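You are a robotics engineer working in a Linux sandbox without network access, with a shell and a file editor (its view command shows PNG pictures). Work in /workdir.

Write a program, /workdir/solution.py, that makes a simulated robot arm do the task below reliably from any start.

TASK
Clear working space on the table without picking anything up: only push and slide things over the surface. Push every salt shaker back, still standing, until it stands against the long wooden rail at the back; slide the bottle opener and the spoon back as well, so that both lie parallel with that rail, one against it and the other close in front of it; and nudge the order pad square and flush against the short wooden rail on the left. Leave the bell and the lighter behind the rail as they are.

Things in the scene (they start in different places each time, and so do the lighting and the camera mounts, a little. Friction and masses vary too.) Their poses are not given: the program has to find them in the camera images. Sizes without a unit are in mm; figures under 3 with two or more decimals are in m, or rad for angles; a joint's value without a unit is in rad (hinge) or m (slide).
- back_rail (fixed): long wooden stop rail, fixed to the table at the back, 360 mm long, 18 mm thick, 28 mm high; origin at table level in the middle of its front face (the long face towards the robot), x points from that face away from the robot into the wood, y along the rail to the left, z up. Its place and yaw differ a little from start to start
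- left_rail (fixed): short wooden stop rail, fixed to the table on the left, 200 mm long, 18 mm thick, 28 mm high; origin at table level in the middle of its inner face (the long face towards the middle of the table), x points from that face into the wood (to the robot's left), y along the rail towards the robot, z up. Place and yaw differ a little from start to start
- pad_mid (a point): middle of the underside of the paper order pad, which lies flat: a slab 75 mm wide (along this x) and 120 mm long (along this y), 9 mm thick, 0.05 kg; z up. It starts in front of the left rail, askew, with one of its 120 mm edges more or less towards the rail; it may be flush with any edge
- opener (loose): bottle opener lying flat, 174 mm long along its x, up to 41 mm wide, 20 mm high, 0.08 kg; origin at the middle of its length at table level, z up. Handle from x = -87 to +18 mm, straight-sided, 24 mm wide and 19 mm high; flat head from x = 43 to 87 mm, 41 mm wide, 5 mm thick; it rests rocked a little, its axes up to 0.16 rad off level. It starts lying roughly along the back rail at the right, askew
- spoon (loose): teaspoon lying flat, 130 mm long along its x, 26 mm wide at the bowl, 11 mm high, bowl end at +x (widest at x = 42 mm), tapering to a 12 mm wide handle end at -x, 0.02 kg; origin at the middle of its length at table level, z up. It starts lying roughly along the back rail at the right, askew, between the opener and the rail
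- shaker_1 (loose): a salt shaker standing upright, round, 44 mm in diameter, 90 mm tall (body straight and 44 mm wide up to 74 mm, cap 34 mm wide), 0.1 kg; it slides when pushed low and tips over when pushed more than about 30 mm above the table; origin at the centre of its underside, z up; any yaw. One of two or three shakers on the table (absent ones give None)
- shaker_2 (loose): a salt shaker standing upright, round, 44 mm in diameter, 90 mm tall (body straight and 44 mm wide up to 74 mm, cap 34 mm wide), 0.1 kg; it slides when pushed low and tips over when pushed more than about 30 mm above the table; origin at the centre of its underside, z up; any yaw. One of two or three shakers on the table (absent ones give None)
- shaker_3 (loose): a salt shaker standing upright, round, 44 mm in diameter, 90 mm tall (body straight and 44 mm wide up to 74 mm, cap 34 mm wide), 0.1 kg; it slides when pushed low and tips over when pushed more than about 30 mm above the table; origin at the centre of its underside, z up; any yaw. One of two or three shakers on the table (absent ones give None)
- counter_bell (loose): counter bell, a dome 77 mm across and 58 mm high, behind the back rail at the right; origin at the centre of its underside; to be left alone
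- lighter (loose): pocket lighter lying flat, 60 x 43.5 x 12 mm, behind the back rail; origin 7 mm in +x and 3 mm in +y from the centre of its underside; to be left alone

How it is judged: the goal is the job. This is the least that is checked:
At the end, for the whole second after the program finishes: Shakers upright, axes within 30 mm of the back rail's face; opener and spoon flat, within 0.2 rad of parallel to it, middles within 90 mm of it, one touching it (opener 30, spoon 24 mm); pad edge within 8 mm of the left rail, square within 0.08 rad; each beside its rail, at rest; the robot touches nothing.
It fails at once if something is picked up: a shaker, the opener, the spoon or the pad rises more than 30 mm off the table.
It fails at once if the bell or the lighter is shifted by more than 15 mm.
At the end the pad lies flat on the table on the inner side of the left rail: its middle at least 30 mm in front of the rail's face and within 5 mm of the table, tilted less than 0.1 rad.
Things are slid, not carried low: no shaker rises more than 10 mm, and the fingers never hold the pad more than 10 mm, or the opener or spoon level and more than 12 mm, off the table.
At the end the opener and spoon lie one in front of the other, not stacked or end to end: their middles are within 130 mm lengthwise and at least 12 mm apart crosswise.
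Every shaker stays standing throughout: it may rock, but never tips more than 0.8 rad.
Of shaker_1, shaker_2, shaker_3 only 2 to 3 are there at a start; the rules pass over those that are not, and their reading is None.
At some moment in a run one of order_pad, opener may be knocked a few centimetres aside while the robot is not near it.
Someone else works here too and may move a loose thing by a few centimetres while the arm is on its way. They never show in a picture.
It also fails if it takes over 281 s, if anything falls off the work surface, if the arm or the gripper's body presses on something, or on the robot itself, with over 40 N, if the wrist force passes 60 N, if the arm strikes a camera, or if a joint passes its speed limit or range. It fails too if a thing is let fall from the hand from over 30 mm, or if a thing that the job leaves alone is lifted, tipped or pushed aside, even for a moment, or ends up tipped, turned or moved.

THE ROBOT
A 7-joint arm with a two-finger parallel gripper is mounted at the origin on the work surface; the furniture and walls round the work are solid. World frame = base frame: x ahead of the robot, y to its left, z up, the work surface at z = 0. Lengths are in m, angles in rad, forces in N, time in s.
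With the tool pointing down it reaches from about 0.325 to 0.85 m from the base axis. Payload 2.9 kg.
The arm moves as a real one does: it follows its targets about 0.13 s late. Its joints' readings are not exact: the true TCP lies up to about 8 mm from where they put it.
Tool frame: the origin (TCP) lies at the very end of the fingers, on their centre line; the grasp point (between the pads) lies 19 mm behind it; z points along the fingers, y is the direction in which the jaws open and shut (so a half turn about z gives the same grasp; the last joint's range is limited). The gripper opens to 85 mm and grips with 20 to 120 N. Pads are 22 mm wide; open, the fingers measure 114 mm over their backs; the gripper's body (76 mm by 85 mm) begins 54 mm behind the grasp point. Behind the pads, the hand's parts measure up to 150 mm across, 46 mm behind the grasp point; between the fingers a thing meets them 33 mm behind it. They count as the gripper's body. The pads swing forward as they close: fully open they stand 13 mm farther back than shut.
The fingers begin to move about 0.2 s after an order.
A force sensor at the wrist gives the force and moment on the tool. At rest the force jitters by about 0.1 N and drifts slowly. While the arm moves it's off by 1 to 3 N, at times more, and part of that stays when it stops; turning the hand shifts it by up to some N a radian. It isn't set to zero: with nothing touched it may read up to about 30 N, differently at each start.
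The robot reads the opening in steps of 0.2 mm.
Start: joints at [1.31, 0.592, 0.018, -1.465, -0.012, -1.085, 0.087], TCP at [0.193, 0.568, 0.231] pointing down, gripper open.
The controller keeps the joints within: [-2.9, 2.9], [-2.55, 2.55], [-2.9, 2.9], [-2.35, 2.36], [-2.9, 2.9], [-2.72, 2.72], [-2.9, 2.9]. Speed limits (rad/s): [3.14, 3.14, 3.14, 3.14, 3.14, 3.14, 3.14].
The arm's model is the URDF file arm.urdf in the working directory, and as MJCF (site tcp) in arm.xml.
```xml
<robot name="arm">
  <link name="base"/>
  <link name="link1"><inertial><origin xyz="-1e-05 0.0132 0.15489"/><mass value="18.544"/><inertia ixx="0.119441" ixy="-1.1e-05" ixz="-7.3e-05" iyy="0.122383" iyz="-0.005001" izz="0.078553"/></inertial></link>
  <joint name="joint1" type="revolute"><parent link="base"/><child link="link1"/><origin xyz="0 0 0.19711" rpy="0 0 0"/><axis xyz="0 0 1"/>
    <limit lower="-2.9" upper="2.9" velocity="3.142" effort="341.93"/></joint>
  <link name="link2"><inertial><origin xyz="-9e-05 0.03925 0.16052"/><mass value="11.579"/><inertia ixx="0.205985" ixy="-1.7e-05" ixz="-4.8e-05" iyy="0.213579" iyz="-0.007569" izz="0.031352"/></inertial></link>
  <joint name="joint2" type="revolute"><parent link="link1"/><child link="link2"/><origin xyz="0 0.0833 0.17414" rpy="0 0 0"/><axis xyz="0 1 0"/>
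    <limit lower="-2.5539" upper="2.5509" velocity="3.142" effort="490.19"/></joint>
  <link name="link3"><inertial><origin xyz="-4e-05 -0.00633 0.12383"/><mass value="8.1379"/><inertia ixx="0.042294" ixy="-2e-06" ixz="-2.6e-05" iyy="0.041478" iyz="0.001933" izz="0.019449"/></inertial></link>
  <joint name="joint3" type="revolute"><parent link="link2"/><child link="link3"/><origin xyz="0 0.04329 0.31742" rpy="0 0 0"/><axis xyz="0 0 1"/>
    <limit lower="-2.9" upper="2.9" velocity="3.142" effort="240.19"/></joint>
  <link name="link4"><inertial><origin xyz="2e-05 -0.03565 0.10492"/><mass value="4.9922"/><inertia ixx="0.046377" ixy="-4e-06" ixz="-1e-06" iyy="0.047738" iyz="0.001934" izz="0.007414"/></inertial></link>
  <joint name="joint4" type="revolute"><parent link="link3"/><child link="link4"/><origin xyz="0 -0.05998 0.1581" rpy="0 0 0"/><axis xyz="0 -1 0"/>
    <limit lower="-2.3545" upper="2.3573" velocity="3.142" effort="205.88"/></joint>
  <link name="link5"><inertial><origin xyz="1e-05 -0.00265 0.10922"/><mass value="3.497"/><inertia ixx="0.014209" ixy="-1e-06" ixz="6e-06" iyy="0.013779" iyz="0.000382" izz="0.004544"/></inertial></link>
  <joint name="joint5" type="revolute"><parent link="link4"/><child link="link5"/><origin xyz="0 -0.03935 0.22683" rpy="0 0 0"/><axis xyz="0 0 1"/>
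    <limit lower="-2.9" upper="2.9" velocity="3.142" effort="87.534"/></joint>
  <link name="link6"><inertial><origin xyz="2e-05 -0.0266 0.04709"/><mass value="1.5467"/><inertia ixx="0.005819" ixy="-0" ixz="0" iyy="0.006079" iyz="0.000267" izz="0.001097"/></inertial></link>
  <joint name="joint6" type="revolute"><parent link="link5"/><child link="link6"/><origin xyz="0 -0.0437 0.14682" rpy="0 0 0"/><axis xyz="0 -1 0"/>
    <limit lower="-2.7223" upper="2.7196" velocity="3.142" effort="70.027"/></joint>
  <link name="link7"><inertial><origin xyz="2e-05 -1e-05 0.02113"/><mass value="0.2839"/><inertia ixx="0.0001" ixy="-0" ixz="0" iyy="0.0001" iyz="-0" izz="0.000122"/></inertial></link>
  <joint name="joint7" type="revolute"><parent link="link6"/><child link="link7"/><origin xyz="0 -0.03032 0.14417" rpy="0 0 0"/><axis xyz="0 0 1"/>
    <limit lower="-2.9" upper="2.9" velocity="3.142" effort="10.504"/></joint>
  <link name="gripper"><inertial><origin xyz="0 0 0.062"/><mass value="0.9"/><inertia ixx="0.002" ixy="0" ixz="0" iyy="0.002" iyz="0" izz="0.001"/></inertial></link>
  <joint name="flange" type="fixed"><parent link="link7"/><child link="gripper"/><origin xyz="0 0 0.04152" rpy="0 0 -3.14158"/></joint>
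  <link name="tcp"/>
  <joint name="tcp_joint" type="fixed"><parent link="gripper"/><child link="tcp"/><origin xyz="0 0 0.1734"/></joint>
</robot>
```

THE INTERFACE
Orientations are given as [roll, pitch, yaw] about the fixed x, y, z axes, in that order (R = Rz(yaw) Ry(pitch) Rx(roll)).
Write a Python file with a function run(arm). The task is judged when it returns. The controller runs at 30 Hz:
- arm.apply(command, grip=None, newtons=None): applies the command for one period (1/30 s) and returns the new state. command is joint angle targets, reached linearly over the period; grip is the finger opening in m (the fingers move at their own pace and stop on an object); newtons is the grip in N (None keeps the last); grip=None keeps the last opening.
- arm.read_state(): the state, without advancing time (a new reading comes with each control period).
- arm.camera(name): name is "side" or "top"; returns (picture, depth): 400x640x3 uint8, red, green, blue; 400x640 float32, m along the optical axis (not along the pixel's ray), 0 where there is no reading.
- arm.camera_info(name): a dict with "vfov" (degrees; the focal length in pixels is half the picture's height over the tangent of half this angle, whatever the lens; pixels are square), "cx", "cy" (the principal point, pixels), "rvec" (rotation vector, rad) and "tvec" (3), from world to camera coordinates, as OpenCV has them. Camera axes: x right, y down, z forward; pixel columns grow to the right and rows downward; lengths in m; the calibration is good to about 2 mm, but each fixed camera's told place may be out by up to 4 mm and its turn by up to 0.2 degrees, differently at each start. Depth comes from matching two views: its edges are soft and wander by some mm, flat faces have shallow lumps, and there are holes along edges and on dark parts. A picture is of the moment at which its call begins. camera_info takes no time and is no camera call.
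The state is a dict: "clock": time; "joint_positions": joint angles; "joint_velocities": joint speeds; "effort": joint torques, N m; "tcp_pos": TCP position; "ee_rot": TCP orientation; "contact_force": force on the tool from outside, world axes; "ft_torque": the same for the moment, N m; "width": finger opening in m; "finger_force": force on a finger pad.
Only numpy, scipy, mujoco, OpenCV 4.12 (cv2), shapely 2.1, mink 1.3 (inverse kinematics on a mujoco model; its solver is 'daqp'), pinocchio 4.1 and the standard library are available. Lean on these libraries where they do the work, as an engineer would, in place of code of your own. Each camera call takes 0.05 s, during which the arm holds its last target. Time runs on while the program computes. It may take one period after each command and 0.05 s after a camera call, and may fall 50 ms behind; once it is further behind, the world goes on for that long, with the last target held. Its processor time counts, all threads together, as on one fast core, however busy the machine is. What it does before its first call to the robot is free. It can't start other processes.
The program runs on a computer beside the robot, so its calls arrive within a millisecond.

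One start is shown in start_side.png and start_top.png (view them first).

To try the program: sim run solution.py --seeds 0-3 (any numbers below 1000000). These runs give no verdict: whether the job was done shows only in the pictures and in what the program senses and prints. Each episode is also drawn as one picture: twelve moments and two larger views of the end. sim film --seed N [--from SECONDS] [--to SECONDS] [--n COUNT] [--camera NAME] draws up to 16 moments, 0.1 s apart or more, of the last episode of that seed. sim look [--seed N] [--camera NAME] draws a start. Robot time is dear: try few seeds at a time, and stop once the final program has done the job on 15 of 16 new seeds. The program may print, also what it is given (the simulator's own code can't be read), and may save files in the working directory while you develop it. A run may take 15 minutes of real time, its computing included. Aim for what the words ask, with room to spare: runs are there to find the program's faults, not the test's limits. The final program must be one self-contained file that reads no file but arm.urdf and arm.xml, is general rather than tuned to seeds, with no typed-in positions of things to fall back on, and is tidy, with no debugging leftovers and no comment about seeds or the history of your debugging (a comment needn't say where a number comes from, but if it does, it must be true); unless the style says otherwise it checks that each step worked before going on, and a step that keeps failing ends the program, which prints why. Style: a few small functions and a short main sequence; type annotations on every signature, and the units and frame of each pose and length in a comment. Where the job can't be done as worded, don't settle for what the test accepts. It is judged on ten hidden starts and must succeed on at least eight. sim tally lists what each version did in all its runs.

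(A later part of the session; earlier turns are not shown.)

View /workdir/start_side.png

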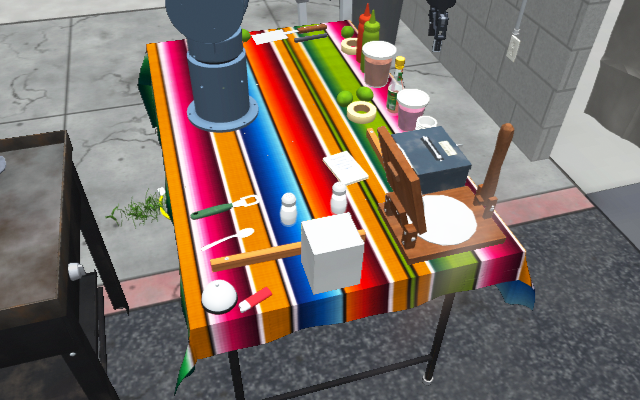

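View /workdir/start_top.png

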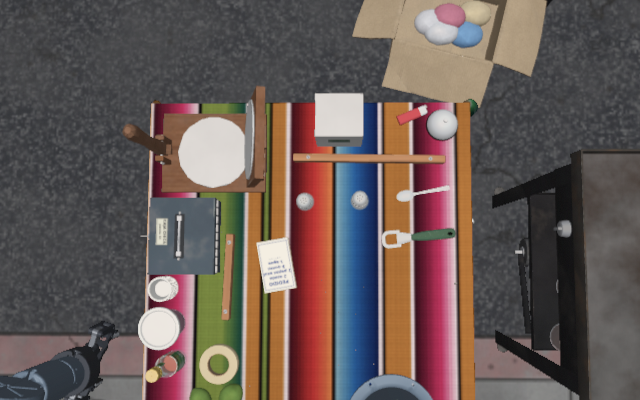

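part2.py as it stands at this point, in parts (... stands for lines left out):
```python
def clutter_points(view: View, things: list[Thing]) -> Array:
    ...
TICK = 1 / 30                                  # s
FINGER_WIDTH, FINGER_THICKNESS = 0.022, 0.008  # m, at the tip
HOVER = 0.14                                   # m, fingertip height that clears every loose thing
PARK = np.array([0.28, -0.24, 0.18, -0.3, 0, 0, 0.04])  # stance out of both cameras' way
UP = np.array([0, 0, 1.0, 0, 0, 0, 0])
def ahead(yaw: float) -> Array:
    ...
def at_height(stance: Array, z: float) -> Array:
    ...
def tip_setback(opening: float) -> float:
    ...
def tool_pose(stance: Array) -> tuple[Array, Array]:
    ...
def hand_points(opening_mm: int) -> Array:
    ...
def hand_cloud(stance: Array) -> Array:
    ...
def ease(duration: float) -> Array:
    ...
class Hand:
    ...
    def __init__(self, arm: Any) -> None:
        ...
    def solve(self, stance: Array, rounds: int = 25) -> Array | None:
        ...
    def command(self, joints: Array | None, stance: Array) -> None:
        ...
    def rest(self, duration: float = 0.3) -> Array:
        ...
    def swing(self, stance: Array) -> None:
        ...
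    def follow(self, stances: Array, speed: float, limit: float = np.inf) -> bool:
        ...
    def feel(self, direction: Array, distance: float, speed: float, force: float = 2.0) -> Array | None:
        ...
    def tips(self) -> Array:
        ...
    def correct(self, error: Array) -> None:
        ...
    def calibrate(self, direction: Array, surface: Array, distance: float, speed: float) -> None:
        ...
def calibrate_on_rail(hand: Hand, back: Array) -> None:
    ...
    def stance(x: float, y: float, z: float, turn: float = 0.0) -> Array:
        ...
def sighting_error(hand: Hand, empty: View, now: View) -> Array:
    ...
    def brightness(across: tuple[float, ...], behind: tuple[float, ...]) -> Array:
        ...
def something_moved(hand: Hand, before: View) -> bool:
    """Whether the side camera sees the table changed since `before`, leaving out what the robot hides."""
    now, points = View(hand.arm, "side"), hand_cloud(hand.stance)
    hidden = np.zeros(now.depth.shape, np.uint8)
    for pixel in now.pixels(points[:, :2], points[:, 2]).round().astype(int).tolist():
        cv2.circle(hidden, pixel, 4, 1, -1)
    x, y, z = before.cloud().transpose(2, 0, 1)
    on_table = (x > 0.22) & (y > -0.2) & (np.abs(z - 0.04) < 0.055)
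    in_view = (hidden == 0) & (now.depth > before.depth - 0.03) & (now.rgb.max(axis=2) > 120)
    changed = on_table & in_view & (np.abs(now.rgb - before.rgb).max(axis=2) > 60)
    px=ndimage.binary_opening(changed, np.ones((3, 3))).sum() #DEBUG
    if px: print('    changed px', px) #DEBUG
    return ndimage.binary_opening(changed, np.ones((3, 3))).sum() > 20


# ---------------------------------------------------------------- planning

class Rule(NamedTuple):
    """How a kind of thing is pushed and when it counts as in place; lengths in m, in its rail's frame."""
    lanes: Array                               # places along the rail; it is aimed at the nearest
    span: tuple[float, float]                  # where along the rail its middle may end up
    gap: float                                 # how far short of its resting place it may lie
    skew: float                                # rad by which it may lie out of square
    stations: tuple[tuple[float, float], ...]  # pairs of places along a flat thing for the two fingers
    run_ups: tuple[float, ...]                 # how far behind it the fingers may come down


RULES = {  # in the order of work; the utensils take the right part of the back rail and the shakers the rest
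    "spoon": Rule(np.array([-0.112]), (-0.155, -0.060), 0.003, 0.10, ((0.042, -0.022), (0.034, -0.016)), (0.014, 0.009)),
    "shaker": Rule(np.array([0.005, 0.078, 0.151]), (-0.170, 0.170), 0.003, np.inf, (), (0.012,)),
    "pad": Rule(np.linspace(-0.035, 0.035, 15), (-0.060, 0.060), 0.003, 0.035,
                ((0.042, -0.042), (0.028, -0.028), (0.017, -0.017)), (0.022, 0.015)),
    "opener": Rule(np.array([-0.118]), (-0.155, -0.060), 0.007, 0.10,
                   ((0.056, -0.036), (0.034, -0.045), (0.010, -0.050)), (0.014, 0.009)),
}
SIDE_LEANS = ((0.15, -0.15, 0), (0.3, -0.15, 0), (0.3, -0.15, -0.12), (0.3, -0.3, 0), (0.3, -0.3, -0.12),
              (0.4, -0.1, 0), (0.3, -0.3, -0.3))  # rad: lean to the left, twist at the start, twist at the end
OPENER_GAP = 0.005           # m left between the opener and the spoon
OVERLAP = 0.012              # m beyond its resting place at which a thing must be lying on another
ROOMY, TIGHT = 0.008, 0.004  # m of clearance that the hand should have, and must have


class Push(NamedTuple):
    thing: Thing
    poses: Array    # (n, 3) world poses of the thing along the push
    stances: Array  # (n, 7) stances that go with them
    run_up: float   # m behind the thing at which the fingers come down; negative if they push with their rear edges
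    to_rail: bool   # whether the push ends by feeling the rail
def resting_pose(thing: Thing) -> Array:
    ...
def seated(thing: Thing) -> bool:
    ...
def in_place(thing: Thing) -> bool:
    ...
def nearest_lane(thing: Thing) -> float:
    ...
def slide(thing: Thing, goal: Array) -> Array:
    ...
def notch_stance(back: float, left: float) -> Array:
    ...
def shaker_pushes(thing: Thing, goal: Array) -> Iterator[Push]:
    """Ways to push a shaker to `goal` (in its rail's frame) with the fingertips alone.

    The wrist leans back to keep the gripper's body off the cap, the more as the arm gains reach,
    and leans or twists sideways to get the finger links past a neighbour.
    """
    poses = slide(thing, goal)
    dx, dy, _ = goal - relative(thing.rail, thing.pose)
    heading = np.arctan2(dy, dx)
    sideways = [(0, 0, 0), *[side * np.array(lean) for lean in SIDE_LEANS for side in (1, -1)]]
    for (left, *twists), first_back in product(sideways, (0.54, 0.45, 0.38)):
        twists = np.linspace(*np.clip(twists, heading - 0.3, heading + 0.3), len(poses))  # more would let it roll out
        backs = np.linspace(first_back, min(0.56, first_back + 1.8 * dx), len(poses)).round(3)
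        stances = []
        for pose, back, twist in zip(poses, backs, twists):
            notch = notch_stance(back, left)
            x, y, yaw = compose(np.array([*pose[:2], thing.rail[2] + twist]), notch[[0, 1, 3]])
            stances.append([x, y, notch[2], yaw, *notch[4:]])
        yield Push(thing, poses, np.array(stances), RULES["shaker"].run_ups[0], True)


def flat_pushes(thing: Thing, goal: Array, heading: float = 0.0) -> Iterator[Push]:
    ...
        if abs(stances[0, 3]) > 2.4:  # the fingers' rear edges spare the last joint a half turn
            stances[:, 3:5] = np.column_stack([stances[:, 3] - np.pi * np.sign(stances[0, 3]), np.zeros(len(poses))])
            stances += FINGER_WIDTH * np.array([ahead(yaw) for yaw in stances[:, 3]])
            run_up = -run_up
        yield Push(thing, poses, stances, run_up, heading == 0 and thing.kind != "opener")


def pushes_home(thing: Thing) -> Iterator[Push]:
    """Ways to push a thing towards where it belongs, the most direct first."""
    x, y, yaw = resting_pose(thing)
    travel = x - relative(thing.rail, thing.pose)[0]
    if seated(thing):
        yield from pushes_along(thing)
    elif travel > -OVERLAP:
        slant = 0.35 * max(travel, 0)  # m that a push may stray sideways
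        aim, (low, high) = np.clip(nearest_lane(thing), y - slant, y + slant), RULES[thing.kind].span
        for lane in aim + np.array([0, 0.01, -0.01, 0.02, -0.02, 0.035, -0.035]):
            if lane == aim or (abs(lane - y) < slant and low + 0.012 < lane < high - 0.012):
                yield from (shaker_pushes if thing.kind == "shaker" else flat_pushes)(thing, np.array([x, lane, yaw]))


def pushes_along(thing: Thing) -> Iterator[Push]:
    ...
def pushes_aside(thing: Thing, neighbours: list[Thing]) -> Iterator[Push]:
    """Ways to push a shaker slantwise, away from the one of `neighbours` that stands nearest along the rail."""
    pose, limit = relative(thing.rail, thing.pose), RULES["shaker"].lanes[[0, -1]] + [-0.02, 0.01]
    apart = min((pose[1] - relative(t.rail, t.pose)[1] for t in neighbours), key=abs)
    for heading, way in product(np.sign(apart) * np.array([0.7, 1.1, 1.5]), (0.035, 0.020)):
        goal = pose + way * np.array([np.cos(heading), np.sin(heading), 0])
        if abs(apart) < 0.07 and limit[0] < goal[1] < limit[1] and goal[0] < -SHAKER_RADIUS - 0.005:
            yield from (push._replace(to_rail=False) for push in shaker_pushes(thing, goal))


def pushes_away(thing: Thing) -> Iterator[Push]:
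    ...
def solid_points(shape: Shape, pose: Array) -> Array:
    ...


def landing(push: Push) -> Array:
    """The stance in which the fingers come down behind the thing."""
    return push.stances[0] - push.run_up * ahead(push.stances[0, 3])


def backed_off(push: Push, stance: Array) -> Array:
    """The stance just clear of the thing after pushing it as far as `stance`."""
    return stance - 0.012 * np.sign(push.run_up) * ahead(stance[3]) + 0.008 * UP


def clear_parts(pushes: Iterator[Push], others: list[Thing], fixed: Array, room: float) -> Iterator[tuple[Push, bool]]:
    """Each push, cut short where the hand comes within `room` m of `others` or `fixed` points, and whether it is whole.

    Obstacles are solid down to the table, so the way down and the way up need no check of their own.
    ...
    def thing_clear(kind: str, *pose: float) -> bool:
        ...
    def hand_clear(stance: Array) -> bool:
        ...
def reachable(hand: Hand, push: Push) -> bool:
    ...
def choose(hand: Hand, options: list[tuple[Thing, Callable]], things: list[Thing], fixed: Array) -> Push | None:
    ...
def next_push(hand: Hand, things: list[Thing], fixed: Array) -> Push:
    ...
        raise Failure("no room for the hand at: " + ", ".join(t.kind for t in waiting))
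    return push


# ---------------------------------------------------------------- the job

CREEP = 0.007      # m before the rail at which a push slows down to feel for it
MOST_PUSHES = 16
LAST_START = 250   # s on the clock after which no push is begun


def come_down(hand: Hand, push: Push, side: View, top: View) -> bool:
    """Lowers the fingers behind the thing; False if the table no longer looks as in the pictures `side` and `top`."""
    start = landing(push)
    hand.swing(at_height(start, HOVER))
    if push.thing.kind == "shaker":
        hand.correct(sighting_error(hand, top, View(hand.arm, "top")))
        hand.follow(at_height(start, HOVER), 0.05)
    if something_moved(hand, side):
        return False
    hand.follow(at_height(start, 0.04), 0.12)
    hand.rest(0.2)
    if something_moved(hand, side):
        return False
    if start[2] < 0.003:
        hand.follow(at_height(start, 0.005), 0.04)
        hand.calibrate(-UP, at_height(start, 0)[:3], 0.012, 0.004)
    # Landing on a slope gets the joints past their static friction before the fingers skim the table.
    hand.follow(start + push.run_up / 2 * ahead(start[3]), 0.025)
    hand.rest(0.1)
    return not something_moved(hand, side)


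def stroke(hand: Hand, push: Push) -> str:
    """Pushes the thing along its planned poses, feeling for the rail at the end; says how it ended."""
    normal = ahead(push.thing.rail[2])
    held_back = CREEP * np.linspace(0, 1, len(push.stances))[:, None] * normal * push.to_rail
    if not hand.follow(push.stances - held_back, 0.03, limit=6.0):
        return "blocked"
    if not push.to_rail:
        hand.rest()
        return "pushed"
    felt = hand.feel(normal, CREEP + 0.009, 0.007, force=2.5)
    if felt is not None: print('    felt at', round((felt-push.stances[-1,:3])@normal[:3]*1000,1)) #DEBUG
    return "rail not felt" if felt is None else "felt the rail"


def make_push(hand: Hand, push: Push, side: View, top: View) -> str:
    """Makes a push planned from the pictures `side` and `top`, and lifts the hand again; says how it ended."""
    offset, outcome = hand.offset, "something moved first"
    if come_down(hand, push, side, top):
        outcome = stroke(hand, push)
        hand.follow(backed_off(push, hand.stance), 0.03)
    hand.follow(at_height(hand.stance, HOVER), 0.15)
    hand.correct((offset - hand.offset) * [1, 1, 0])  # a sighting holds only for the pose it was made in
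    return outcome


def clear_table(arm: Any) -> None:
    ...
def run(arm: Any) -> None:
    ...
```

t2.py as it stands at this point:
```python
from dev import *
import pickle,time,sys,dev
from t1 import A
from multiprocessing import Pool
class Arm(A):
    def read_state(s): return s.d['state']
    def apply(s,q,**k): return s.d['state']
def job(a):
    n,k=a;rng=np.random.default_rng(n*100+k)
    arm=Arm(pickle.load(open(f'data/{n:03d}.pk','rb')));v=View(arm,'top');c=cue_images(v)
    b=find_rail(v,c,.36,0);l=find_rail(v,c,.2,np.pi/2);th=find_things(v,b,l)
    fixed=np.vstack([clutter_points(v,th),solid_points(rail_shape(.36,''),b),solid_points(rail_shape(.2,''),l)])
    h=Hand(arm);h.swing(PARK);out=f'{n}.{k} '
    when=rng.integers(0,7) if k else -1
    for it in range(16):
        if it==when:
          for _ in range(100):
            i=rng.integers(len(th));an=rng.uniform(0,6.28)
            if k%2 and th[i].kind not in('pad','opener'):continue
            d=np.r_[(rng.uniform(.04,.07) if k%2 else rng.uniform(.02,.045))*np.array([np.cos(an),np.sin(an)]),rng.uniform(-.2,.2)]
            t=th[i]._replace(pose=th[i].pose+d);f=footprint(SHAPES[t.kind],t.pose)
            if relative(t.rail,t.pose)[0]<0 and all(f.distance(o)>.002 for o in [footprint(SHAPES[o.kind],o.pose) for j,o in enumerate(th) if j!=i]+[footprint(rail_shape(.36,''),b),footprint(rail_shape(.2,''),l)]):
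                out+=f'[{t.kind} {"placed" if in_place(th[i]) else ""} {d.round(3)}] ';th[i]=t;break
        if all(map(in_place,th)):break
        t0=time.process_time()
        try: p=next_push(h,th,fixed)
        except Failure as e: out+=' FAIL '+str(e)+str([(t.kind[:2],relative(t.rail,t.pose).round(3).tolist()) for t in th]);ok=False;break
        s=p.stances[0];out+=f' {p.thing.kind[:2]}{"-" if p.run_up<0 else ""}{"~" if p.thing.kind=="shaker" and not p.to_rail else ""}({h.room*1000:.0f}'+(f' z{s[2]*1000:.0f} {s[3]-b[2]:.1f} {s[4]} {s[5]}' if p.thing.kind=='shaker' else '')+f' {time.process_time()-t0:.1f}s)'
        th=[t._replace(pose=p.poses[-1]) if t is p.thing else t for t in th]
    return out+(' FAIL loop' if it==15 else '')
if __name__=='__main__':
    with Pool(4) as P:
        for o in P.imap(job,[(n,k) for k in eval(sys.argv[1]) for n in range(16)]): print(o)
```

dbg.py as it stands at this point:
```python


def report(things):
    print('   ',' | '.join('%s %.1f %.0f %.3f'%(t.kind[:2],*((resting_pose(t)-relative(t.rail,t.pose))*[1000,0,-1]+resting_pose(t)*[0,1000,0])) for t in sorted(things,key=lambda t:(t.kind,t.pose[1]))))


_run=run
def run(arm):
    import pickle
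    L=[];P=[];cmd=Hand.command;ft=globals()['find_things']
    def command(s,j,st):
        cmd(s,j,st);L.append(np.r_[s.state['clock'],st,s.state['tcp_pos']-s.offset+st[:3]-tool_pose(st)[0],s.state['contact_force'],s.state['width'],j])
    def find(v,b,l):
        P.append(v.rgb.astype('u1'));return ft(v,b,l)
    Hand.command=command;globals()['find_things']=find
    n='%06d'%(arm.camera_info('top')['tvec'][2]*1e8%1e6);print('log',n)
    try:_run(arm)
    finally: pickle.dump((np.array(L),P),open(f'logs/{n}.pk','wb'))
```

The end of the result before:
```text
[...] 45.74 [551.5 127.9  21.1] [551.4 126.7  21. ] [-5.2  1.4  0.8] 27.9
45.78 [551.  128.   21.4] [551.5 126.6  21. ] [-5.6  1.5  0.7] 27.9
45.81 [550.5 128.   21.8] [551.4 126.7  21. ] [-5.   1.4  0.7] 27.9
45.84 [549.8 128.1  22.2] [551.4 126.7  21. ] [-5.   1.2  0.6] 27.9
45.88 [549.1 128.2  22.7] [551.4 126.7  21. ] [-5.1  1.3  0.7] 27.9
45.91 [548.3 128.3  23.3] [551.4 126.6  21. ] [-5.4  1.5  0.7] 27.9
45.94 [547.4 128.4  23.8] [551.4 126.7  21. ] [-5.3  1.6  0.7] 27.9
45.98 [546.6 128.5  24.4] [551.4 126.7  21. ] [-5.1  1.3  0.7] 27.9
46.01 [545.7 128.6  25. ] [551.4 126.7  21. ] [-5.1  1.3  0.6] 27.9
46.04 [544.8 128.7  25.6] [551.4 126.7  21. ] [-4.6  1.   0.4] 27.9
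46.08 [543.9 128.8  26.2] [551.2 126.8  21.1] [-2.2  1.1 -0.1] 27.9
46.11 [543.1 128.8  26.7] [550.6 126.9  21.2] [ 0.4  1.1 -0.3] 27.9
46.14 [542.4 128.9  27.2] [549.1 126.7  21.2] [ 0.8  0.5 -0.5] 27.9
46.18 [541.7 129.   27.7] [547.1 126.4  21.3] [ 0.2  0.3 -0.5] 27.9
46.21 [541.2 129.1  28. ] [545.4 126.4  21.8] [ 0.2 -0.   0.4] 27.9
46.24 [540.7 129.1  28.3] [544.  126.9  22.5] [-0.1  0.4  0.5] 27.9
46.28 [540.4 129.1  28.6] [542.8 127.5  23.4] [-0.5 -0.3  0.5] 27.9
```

```bash
cd /workdir; python - <<'E'
s=open('part2.py').read()
def rep(a,b):
    global s
    assert a in s,a
    s=s.replace(a,b)
rep('''    run_up: float   # m behind the thing at which the fingers come down; negative if they push with their rear edges
''','''    facing: float   # rad from the way the fingers face to the way they push
    run_up: float   # m behind the thing at which the fingers come down
''')
a=s.index('SIDE_LEANS =');b=s.index('OPENER_GAP =')
s=s[:a]+'''SIDE_LEANS = ((0.15, 0, -0.15, 0), (0.3, 0, -0.15, 0), (0.15, 0.15, -0.15, 0),  # rad: lean to the left at the start and
              (0.3, 0.2, -0.3, 0), (0.3, 0.3, -0.15, 0), (0.3, 0.3, -0.3, -0.15),  # end of a push, then twist likewise
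              (0.4, 0.4, -0.1, 0))
'''+s[b:]
a=s.index('    sideways = [');b=s.index('def pushes_home')
s=s[:a]+'''    sideways = [np.zeros(4), *[side * np.array(lean) for lean in SIDE_LEANS for side in (1, -1)]]
    for lean, back in product(sideways, (0.54, 0.45, 0.38)):
        twists = np.clip(lean[2:], heading - 0.3, heading + 0.3)  # more would let the shaker roll out of the notch
        first, last = [back, lean[0], twists[0]], [min(0.56, back + 1.8 * dx), lean[1], twists[1]]
        stances = []
        for pose, (*leans, twist) in zip(poses, np.linspace(first, last, len(poses)).round(3)):
            notch = notch_stance(*leans)
            x, y, yaw = compose(np.array([*pose[:2], thing.rail[2] + twist]), notch[[0, 1, 3]])
            stances.append([x, y, notch[2], yaw, *notch[4:]])
        yield Push(thing, poses, np.array(stances), 0.0, RULES["shaker"].run_ups[0], True)


def holds(kind: str, turn: float) -> Iterator[tuple[Array, float]]:
    """Ways to meet a flat thing whose yaw is `turn` from the push.

    Each is a pose in the thing's frame, midway between the contacts and facing along the push, and a jaw opening (m).
    """
    outline, unturn = footprint(SHAPES[kind], np.array([0, 0, turn])), np.array([0, 0, -turn])
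    if kind != "pad" and abs(np.sin(turn)) < 0.5:  # a utensil seen end on takes the shut fingers
        yield compose(unturn, np.array([outline.bounds[0], 0, 0])), 0.0
        return
    for pair in np.array(RULES[kind].stations) * (1 if kind == "pad" else np.sin(turn)):
        tips = np.array([[(outline & box(-1, y - FINGER_THICKNESS / 2, 1, y + FINGER_THICKNESS / 2)).bounds[0], y]
                         for y in sorted(pair)])
        span = tips[1] - tips[0]
        if np.isfinite(span).all():
            yield compose(unturn, np.array([*tips.mean(axis=0), -np.arctan2(*span)])), np.hypot(*span) - FINGER_THICKNESS


def flat_pushes(thing: Thing, goal: Array, heading: float = 0.0) -> Iterator[Push]:
    """Ways to push a flat thing to `goal`, ending along `heading` (both in its rail's frame)."""
    poses, z = slide(thing, goal), SKIM if heading == 0 else SKIM + 0.0015
    for (hold, opening), back, run_up in product(holds(thing.kind, goal[2] - heading), (0.0, -0.08, -0.16),
                                                 RULES[thing.kind].run_ups):  # leaning ahead reaches nearer the base
        contacts = np.array([compose(pose, hold) for pose in poses])
        contacts[:, 2] -= 2 * np.pi * np.round(contacts[0, 2] / (2 * np.pi))
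        side = np.sign(contacts[0, 2])
        if opening == 0:  # with the back of a finger, the hand being slimmest that way
            facing, to_tips = side * np.pi / 2, [-FINGER_THICKNESS, -side * FINGER_WIDTH / 2]
        elif abs(contacts[0, 2]) > 2.4:  # with the fingers' rear edges, which spares the last joint a half turn
            facing, to_tips = side * np.pi, [-FINGER_WIDTH, 0]
        else:
            facing, to_tips = 0.0, [0, 0]
        if facing == 0 or back == 0:
            stances = np.array([[*place(at, to_tips), z, at[2] - facing, back, 0, opening] for at in contacts])
            yield Push(thing, poses, stances, facing, run_up, heading == 0 and thing.kind != "opener")


'''+s[b:]
rep("OPENER_GAP = ","SKIM = 0.0025                # m above the table at which the fingertips push a flat thing home\nOPENER_GAP = ")
rep("(0.010, -0.050)), (0.014","(0.010, -0.050), (0.006, -0.032)), (0.014")
rep("push.run_up * ahead(push.stances[0, 3])","push.run_up * ahead(push.stances[0, 3] + push.facing)")
rep('''def backed_off(push: Push, stance: Array) -> Array:
    """The stance just clear of the thing after pushing it as far as `stance`."""
    return stance - 0.012 * np.sign(push.run_up) * ahead(stance[3]) + 0.008 * UP
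''','''def let_go(push: Push, stance: Array) -> Array:
    """`stance` with the notch widened if it pins a shaker to the rail, lest the retreat rock the shaker off it."""
    return stance + np.array([0, 0, 0, 0, 0, 0, 0.008]) * (push.thing.kind == "shaker" and push.to_rail)


def backed_off(push: Push, stance: Array) -> Array:
    """The stance just clear of the thing after pushing it as far as `stance`."""
    return stance - 0.012 * ahead(stance[3] + push.facing) + 0.008 * UP
''')
rep("push.run_up / 2 * ahead(start[3])","push.run_up / 2 * ahead(start[3] + push.facing)")
rep("if start[2] < 0.003:","if start[2] <= SKIM:")
rep('''        hand.follow(backed_off(push, hand.stance), 0.03)''','''        if push.to_rail and push.thing.kind == "shaker":  # else the retreat would rock the pinned shaker off the rail
            hand.stance = hand.stance + LET_GO
            hand.rest(0.5)
        hand.follow(backed_off(push, hand.stance), 0.03)''')
a=s.index('def let_go');b=s.index('def backed_off');s=s[:a]+s[b:]
rep("MOST_PUSHES = 16","LET_GO = np.array([0, 0, 0, 0, 0, 0, 0.008])  # change of stance that frees a shaker from the notch\nMOST_PUSHES = 16")
rep("held_back, 0.03,","held_back, 0.035,")
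rep("force=2.5","force=2.0")
open('part2.py','w').write(s)
s=open('t2.py').read()
s=s.replace("p.run_up<0","p.facing").replace("when=rng.integers(0,7)","when=(rng.integers(1,4) if k%2 else rng.integers(0,5))").replace("rng.uniform(.04,.07)","rng.uniform(.045,.075)").replace("rng.uniform(.02,.045)","rng.uniform(.018,.035)").replace("rng.uniform(-.2,.2)","rng.uniform(-.15,.15)")
open('t2.py','w').write(s)
E
cat part1.py part2.py dbg.py > dev.py;export OMP_NUM_THREADS=1;  python t2.py [0] | sed 's/([48] [^)]*)//g';  python t2.py "range(1,13)" > o; grep FAIL o | sed 's/([48] [^)]*)//g'; awk '{print gsub(/s\)/,"")}' o | sort -n | uniq -c
```

```text
0.0  sp pa op sh~ sh~ sh sh~ sh sh
1.0  sp sh sh pa op
2.0  sp pa op sh~ sh~ sh sh sh
3.0  sp sh sh pa op
4.0  sp sh sh pa op
5.0  sp sh sh pa op
6.0  sp pa op sh~ sh sh
7.0  sp pa op sh~ sh~ sh sh sh
8.0  sp sh sh sh pa op
9.0  sp pa op sh~ sh~ sh~ sh sh sh
10.0  sp sh sh pa op
11.0  sp sh sh pa op
12.0  sp pa op sh~ sh~ sh sh sh
13.0  sp pa op sh~ sh~ sh sh~ sh sh
14.0  sp pa op sh~ sh~ sh sh sh
15.0  sp pa op sh~ sh~ sh sh sh
13.1  sp[pad  [0.048 0.009 0.118]]  pa op sh~ sh~ sh sh~ sh sh FAIL no room for the hand at: pad[('sh', [-0.022, 0.005, 0.075]), ('sh', [-0.022, 0.078, 0.041]), ('sh', [-0.022, 0.141, 0.029]), ('pa', [-0.037, -0.074, 0.0]), ('op', [-0.051, -0.118, 1.571]), ('sp', [-0.013, -0.116, 1.571])]
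11.3  sp sh[pad  [0.031 0.063 0.007]]  sh pa op FAIL no room for the hand at: pad[('sh', [-0.022, 0.005, 0.045]), ('sh', [-0.022, 0.151, 0.05]), ('pa', [-0.037, -0.067, 0.0]), ('op', [-0.052, -0.118, 1.571]), ('sp', [-0.013, -0.112, 1.571])]
14.5  sp[opener  [0.    0.067 0.054]]  pa sh~ sh~ sh sh sh~ FAIL no room for the hand at: shaker, opener[('sh', [-0.022, 0.144, -0.028]), ('sh', [-0.022, 0.086, 0.007]), ('sh', [-0.107, 0.004, -0.021]), ('pa', [-0.038, 0.005, 0.0]), ('op', [-0.169, -0.048, 1.585]), ('sp', [-0.013, -0.112, 1.571])]
10.7  sp[opener  [0.021 0.059 0.119]]  sh pa FAIL no room for the hand at: shaker, opener[('sh', [-0.128, 0.017, 0.038]), ('sh', [-0.022, 0.141, 0.043]), ('pa', [-0.038, 0.005, 0.0]), ('op', [-0.149, -0.065, 1.975]), ('sp', [-0.013, -0.112, 1.571])]
6.12  sp pa op[shaker  [-0.01   0.027 -0.083]]  FAIL no room for the hand at: shaker, shaker[('sh', [-0.096, 0.109, -0.039]), ('sh', [-0.129, 0.151, 0.004]), ('pa', [-0.038, -0.0, 0.0]), ('op', [-0.051, -0.118, 1.571]), ('sp', [-0.013, -0.112, 1.571])]
      2 3
     55 5
     33 6
     14 7
     37 8
     31 9
     20 10
```

```bash
cd /workdir; python - <<'E'
s=open('part2.py').read()
def rep(a,b):
    global s
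    assert a in s,a
    s=s.replace(a,b)
rep('''    for (hold, opening), back, run_up in product(holds(thing.kind, goal[2] - heading), (0.0, -0.08, -0.16),
                                                 RULES[thing.kind].run_ups):  # leaning ahead reaches nearer the base
''','''    for (hold, opening), lean, run_up in product(holds(thing.kind, goal[2] - heading), (0.0, 0.08, 0.16),
                                                 RULES[thing.kind].run_ups):
''')
rep('''        if facing == 0 or back == 0:
            stances = np.array([[*place(at, to_tips), z, at[2] - facing, back, 0, opening] for at in contacts])
            yield Push(thing, poses, stances, facing, run_up, heading == 0 and thing.kind != "opener")
''','''        # Leaning ahead reaches nearer the arm's base; leaning back keeps the hand off tall things at the back.
        back, height = (-lean, z) if facing == 0 else (lean, z + FINGER_WIDTH * np.sin(lean))
        stances = np.array([[*place(at, to_tips), height, at[2] - facing, back, 0, opening] for at in contacts])
        yield Push(thing, poses, stances, facing, run_up, heading == 0 and thing.kind != "opener")
''')
rep('''    pose, limit = relative(thing.rail, thing.pose), RULES["shaker"].lanes[[0, -1]] + [-0.02, 0.01]
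''','''    pose, lanes = relative(thing.rail, thing.pose), RULES["shaker"].lanes
''')
rep('''        if abs(apart) < 0.07 and limit[0] < goal[1] < limit[1] and goal[0] < -SHAKER_RADIUS - 0.005:
''','''        travel = -SHAKER_RADIUS - goal[0]
        stray = max(lanes[0] - goal[1], goal[1] - lanes[-1])  # m beyond the outer lanes, to be made up on the way home
        if abs(apart) < 0.07 and travel > 0.005 and stray < SLANT * travel:
''')
rep("slant = 0.35 * max(travel, 0)  # m that a push may stray sideways","slant = SLANT * max(travel, 0)")
rep("OPENER_GAP = ","SLANT = 0.35                 # m sideways per m ahead that a push home may go\nOPENER_GAP = ")
open('part2.py','w').write(s)
E
cat part1.py part2.py dbg.py > dev.py;export OMP_NUM_THREADS=1; python t2.py "[1,3,5,7,12,13,14,15]" > o; grep FAIL o | sed 's/([48] [^)]*)//g'; sim run dev.py --seeds 9,13,6,10 > r; grep -v "calib\|plan\|^        op" r; grep -B1 "Done\|Stopped" r
```

```text
seed 9: ran (166.2 s, 18.18 s of it while the program computed)
  peaks (forces smoothed over 0.04 s; joint_speed as a share of its limit): {'wrist_N': 9.84, 'joint_speed': 0.45}; upsets: ['order_pad was moved 22 mm at 38.9 s', 'opener knocked at 40.5 s']
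  printed:
    log 816821
        felt at 3.1
    34 s, spoon: felt the rail
        changed px 448
    40 s, pad: something moved first
        felt at -5.9
    59 s, pad: felt the rail
    80 s, opener: pushed
        sight [-3.   4.5] 0.87
    93 s, shaker: pushed
        sight [-5.5  6. ] 0.75
    106 s, shaker: pushed
        sight [-5.  6.] 0.78
    121 s, shaker: pushed
        sight [-4.   5.5] 0.87
        felt at 4.6
    135 s, shaker: felt the rail
        sight [-4.5  5.5] 0.8
        felt at 4.2
    148 s, shaker: felt the rail
        sight [-1.5  3. ] 0.84
        felt at 5.5
    162 s, shaker: felt the rail
    Done: everything is in place.
seed 13: ran (171.52 s, 23.02 s of it while the program computed)
  peaks (forces smoothed over 0.04 s; joint_speed as a share of its limit): {'wrist_N': 10.6, 'joint_speed': 0.45}; upsets: ['order_pad was moved 32 mm at 1.8 s', 'order_pad knocked at 51.2 s']
  printed:
    log 965002
        felt at 3.4
    33 s, spoon: felt the rail
        felt at -2.3
    51 s, pad: felt the rail
    69 s, opener: pushed
        sight [-7.   4.5] 0.76
    84 s, shaker: pushed
        sight [-7.  4.] 0.78
    100 s, shaker: pushed
        sight [-4.5  2.5] 0.85
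    116 s, shaker: pushed
        sight [-2.  1.] 0.8
        felt at 4.9
    129 s, shaker: felt the rail
        sight [-5.5  2. ] 0.85
    140 s, shaker: pushed
        sight [-5.5  3. ] 0.88
        felt at 5.2
    154 s, shaker: felt the rail
        sight [-6.   2.5] 0.82
        felt at 4.5
    167 s, shaker: felt the rail
    Done: everything is in place.
seed 6: ran (119.3 s, 12.02 s of it while the program computed)
  peaks (forces smoothed over 0.04 s; joint_speed as a share of its limit): {'wrist_N': 11.17, 'joint_speed': 0.45}; upsets: ['order_pad knocked at 20.4 s']
  printed:
    log 583303
        changed px 995
    23 s, spoon: something moved first
        felt at 3.2
    37 s, spoon: felt the rail
        felt at -4.0
    53 s, pad: felt the rail
    71 s, opener: pushed
        sight [-6.   4.5] 0.69
    86 s, shaker: pushed
        sight [-5.5  4.5] 0.81
        felt at 3.5
    101 s, shaker: felt the rail
        sight [-6.   5.5] 0.89
        felt at 4.5
    115 s, shaker: felt the rail
    Done: everything is in place.
seed 10: ran (102.43 s, 7.3 s of it while the program computed)
  peaks (forces smoothed over 0.04 s; joint_speed as a share of its limit): {'wrist_N': 11.35, 'joint_speed': 0.45}; upsets: ['order_pad knocked at 16.8 s']
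  printed:
    log 393732
        felt at 3.2
    34 s, spoon: felt the rail
        sight [-3.5  4. ] 0.81
        felt at 3.4
    50 s, shaker: felt the rail
        felt at -4.0
    66 s, pad: felt the rail
        sight [-5.  5.] 0.68
        felt at 4.5
    83 s, shaker: felt the rail
    99 s, opener: pushed
    Done: everything is in place.
seed 6 drawn, picture: /workdir/pics/film_60_6.png
seed 9 drawn, picture: /workdir/pics/film_60_9.png
seed 10 drawn, picture: /workdir/pics/film_60_10.png
seed 13 drawn, picture: /workdir/pics/film_60_13.png
4 run
        op -0.0 -117 0.012 | pa 0.5 36 -0.002 | sh -0.7 6 -0.000 | sh -0.8 75 -0.000 | sh 0.6 152 0.000 | sp -2.8 -109 0.063
    Done: everything is in place.
--
        op 0.1 -115 0.007 | pa -0.0 -21 0.001 | sh -0.5 13 0.000 | sh -1.7 78 -0.000 | sh -1.0 146 0.000 | sp -2.6 -115 0.055
    Done: everything is in place.
--
        op 0.8 -115 0.017 | pa 0.4 -13 0.005 | sh -2.3 79 -0.000 | sh -0.3 152 0.000 | sp -2.7 -110 0.060
    Done: everything is in place.
--
        op -0.0 -116 0.014 | pa 0.5 -33 0.008 | sh 0.6 6 0.000 | sh -0.9 143 0.000 | sp -3.0 -112 0.061
    Done: everything is in place.
```

View /workdir/pics/film_60_13.png

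```bash
cd /workdir; python - <<'E'
import pickle,numpy as np,cv2
T=[pickle.load(open(f'logs/{n}.pk','rb'))[1][-1][90:330,190:490,::-1] for n in('816821','965002','583303','393732')]
cv2.imwrite('pics/e.png',cv2.resize(np.vstack([np.hstack(T[:2]),np.hstack(T[2:])]),None,fx=2.7,fy=2.7,interpolation=cv2.INTER_CUBIC))
E
grep "plan sh\|^        op" r | head -30; cat part2.py | sed -n '/the job/,$p'
```

View /workdir/pics/e.png

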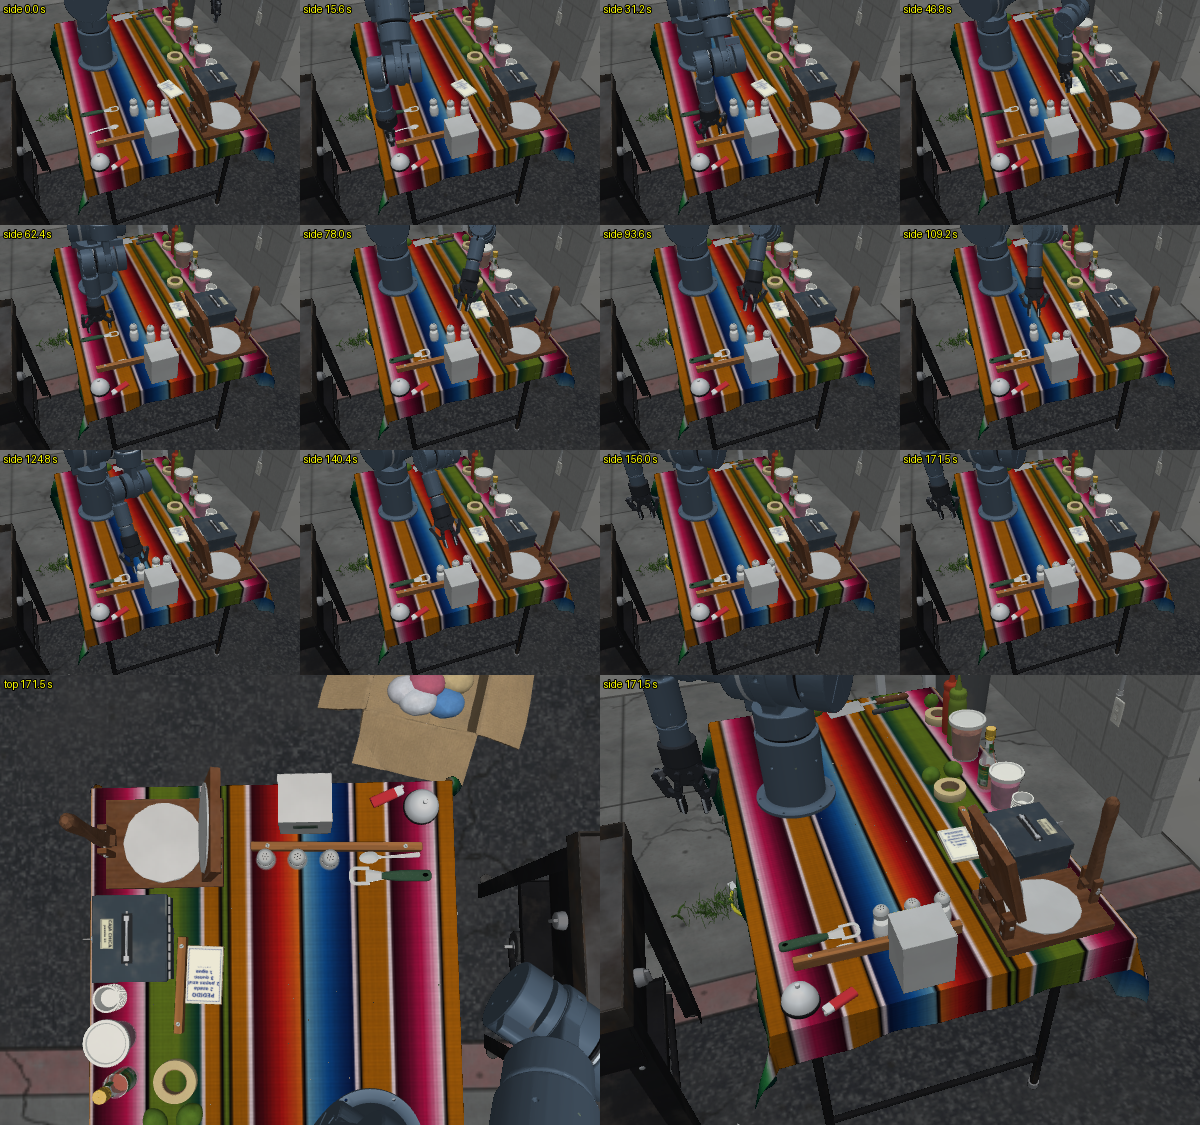

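```text
        op 139.9 -114 0.136 | pa 82.7 35 -0.439 | sh 102.6 23 -0.000 | sh 62.4 88 -0.000 | sh 54.3 152 -0.000 | sp 68.8 -110 0.113
        op 139.9 -114 0.136 | pa 82.7 35 -0.439 | sh 102.6 23 -0.000 | sh 62.3 88 -0.000 | sh 54.3 152 -0.000 | sp 68.8 -110 0.113
        op 139.9 -114 0.136 | pa 82.8 35 -0.438 | sh 102.6 23 -0.000 | sh 62.3 87 0.000 | sh 54.3 152 -0.000 | sp -2.8 -109 0.063
        op 199.9 -67 0.270 | pa 92.7 55 -0.437 | sh 102.6 23 -0.000 | sh 62.3 88 -0.000 | sh 54.3 152 -0.000 | sp -2.8 -109 0.063
        op 199.9 -67 0.270 | pa 0.5 36 -0.002 | sh 102.7 23 0.000 | sh 62.3 87 0.000 | sh 54.3 152 -0.000 | sp -2.8 -109 0.063
        op -0.0 -117 0.011 | pa 0.5 36 -0.002 | sh 102.6 23 -0.000 | sh 62.3 88 -0.000 | sh 54.3 152 -0.000 | sp -2.8 -110 0.063
        plan shaker [ 0.464  0.075  0.018 -0.124  0.45   0.15   0.028] 0.012 0.008 goal [-41.    6.2   0. ]
        op -0.0 -117 0.012 | pa 0.5 36 -0.002 | sh 41.9 8 -0.000 | sh 62.3 88 -0.000 | sh 54.3 152 -0.000 | sp -2.8 -110 0.063
        plan shaker [ 0.509  0.206  0.022 -0.124  0.54   0.3    0.028] 0.012 0.008 goal [-10.9 151.3   0. ]
        op -0.0 -117 0.012 | pa 0.5 36 -0.002 | sh 42.0 8 0.000 | sh 62.3 88 -0.000 | sh 14.2 153 -0.000 | sp -2.8 -109 0.063
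        plan shaker [ 0.503  0.141  0.022 -0.124  0.54   0.3    0.028] 0.012 0.008 goal [-4.2 69.3  0. ]
        op -0.0 -117 0.012 | pa 0.5 36 -0.002 | sh 42.0 8 0.000 | sh 7.5 70 -0.000 | sh 14.1 153 -0.000 | sp -2.8 -110 0.063
        plan shaker [0.549 0.205 0.016 0.026 0.54  0.    0.028] 0.012 0.008 goal [  0. 151.   0.]
        op -0.0 -117 0.012 | pa 0.5 36 -0.002 | sh 41.9 8 -0.000 | sh 7.5 70 -0.000 | sh 0.6 152 -0.000 | sp -2.8 -109 0.063
        plan shaker [0.558 0.122 0.022 0.063 0.54  0.3   0.028] 0.012 0.008 goal [ 0. 73.  0.]
        op -0.0 -117 0.011 | pa 0.5 36 -0.002 | sh 41.9 8 -0.000 | sh -0.8 75 -0.000 | sh 0.6 152 -0.000 | sp -2.8 -110 0.063
        plan shaker [0.525 0.059 0.015 0.026 0.45  0.    0.028] 0.012 0.008 goal [-0.  5.  0.]
        op -0.0 -117 0.012 | pa 0.5 36 -0.002 | sh -0.7 6 -0.000 | sh -0.8 75 -0.000 | sh 0.6 152 0.000 | sp -2.8 -109 0.063
        op 131.6 -135 -0.037 | pa 54.9 -42 0.331 | sh 106.1 10 0.000 | sh 76.1 76 0.000 | sh 61.7 139 0.000 | sp 60.2 -137 0.019
        op 131.5 -135 -0.037 | pa 82.5 -26 0.331 | sh 106.1 10 0.000 | sh 76.0 76 -0.000 | sh 61.7 139 -0.000 | sp 60.2 -137 0.018
        op 131.5 -135 -0.037 | pa 82.5 -26 0.331 | sh 106.1 10 0.000 | sh 76.0 76 -0.000 | sh 61.7 139 0.000 | sp -2.6 -115 0.055
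        op 131.5 -135 -0.037 | pa -0.0 -21 0.001 | sh 106.1 10 0.000 | sh 76.0 76 0.000 | sh 61.7 139 0.000 | sp -2.6 -115 0.055
        op 0.1 -115 0.008 | pa -0.0 -21 0.001 | sh 106.1 10 0.000 | sh 76.1 76 0.000 | sh 61.7 139 -0.000 | sp -2.6 -115 0.055
        plan shaker [ 0.51   0.205  0.024 -0.12   0.54   0.4    0.028] 0.012 0.008 goal [-20.6 133.8   0. ]
        op 0.1 -115 0.008 | pa -0.0 -21 0.001 | sh 106.1 10 0.000 | sh 76.1 76 0.000 | sh 23.4 136 -0.000 | sp -2.6 -115 0.055
        plan shaker [ 0.495  0.143  0.022 -0.166  0.54   0.3    0.028] 0.012 0.008 goal [-25.4  84.1   0. ]
        op 0.1 -115 0.008 | pa -0.0 -21 0.001 | sh 106.1 10 0.000 | sh 26.3 85 0.000 | sh 23.4 136 0.000 | sp -2.6 -115 0.055
        plan shaker [ 0.464  0.077  0.018 -0.17   0.45   0.15   0.028] 0.012 0.008 goal [-7.1 14.7  0. ]
        op 0.1 -115 0.008 | pa -0.0 -21 0.001 | sh 8.1 17 -0.000 | sh 26.3 85 0.000 | sh 23.4 136 0.000 | sp -2.6 -115 0.055
        plan shaker [ 0.562  0.08   0.018 -0.057  0.45  -0.15   0.028] 0.012 0.008 goal [-0.  13.9  0. ]
# ---------------------------------------------------------------- the job

CREEP = 0.007      # m before the rail at which a push slows down to feel for it
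LET_GO = np.array([0, 0, 0, 0, 0, 0, 0.008])  # change of stance that frees a shaker from the notch
MOST_PUSHES = 16
LAST_START = 250   # s on the clock after which no push is begun


def come_down(hand: Hand, push: Push, side: View, top: View) -> bool:
    """Lowers the fingers behind the thing; False if the table no longer looks as in the pictures `side` and `top`."""
    start = landing(push)
    hand.swing(at_height(start, HOVER))
    if push.thing.kind == "shaker":
        hand.correct(sighting_error(hand, top, View(hand.arm, "top")))
        hand.follow(at_height(start, HOVER), 0.05)
    if something_moved(hand, side):
        return False
    hand.follow(at_height(start, 0.04), 0.12)
    hand.rest(0.2)
    if something_moved(hand, side):
        return False
    if start[2] <= SKIM:
        hand.follow(at_height(start, 0.005), 0.04)
        hand.calibrate(-UP, at_height(start, 0)[:3], 0.012, 0.004)
    # Landing on a slope gets the joints past their static friction before the fingers skim the table.
    hand.follow(start + push.run_up / 2 * ahead(start[3] + push.facing), 0.025)
    hand.rest(0.1)
    return not something_moved(hand, side)


def stroke(hand: Hand, push: Push) -> str:
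    """Pushes the thing along its planned poses, feeling for the rail at the end; says how it ended."""
    normal = ahead(push.thing.rail[2])
    held_back = CREEP * np.linspace(0, 1, len(push.stances))[:, None] * normal * push.to_rail
    if not hand.follow(push.stances - held_back, 0.035, limit=6.0):
        return "blocked"
    if not push.to_rail:
        hand.rest()
        return "pushed"
    felt = hand.feel(normal, CREEP + 0.009, 0.007, force=2.0)
    if felt is not None: print('    felt at', round((felt-push.stances[-1,:3])@normal[:3]*1000,1)) #DEBUG
    return "rail not felt" if felt is None else "felt the rail"


def make_push(hand: Hand, push: Push, side: View, top: View) -> str:
    """Makes a push planned from the pictures `side` and `top`, and lifts the hand again; says how it ended."""
    offset, outcome = hand.offset, "something moved first"
    if come_down(hand, push, side, top):
        outcome = stroke(hand, push)
        if push.to_rail and push.thing.kind == "shaker":  # else the retreat would rock the pinned shaker off the rail
            hand.stance = hand.stance + LET_GO
            hand.rest(0.5)
        hand.follow(backed_off(push, hand.stance), 0.03)
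    hand.follow(at_height(hand.stance, HOVER), 0.15)
    hand.correct((offset - hand.offset) * [1, 1, 0])  # a sighting holds only for the pose it was made in
    return outcome


def clear_table(arm: Any) -> None:
    top = View(arm, "top")
    cues = cue_images(top)
    back, left = find_rail(top, cues, BACK_LENGTH, 0.0), find_rail(top, cues, LEFT_LENGTH, np.pi / 2)
    first_seen = find_things(top, back, left)
    fixed = np.vstack([clutter_points(top, first_seen), solid_points(rail_shape(BACK_LENGTH, "wood"), back),
                       solid_points(rail_shape(LEFT_LENGTH, "wood"), left)])
    report(first_seen) #DEBUG
    hand = Hand(arm)
    hand.swing(PARK)
    calibrate_on_rail(hand, back)
    for count in range(MOST_PUSHES + 1):
        hand.swing(PARK)
        side, top = View(arm, "side"), View(arm, "top")
        things = find_things(top, back, left)
        report(things) #DEBUG
        if len(things) != len(first_seen):
            raise Failure("the number of standing shakers has changed")
        if all(map(in_place, things)):
            print("Done: everything is in place.")
            return
        if count == MOST_PUSHES or hand.state["clock"] > LAST_START:
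            break
        push = next_push(hand, things, fixed)
        print('    plan', push.thing.kind, push.stances[0].round(3), push.run_up, hand.room, 'goal', (relative(push.thing.rail,push.poses[-1])*[1e3,1e3,1]-resting_pose(push.thing)*[1e3,0,1]).round(1)) #DEBUG
        outcome = make_push(hand, push, side, top)
        print(f"{hand.state['clock']:.0f} s, {push.thing.kind}: {outcome}")
    raise Failure("still out of place after many pushes: " + ", ".join(t.kind for t in things if not in_place(t)))


def run(arm: Any) -> None:
    try:
        clear_table(arm)
    except Failure as failure:
        print(f"Stopped: {failure}.")
```

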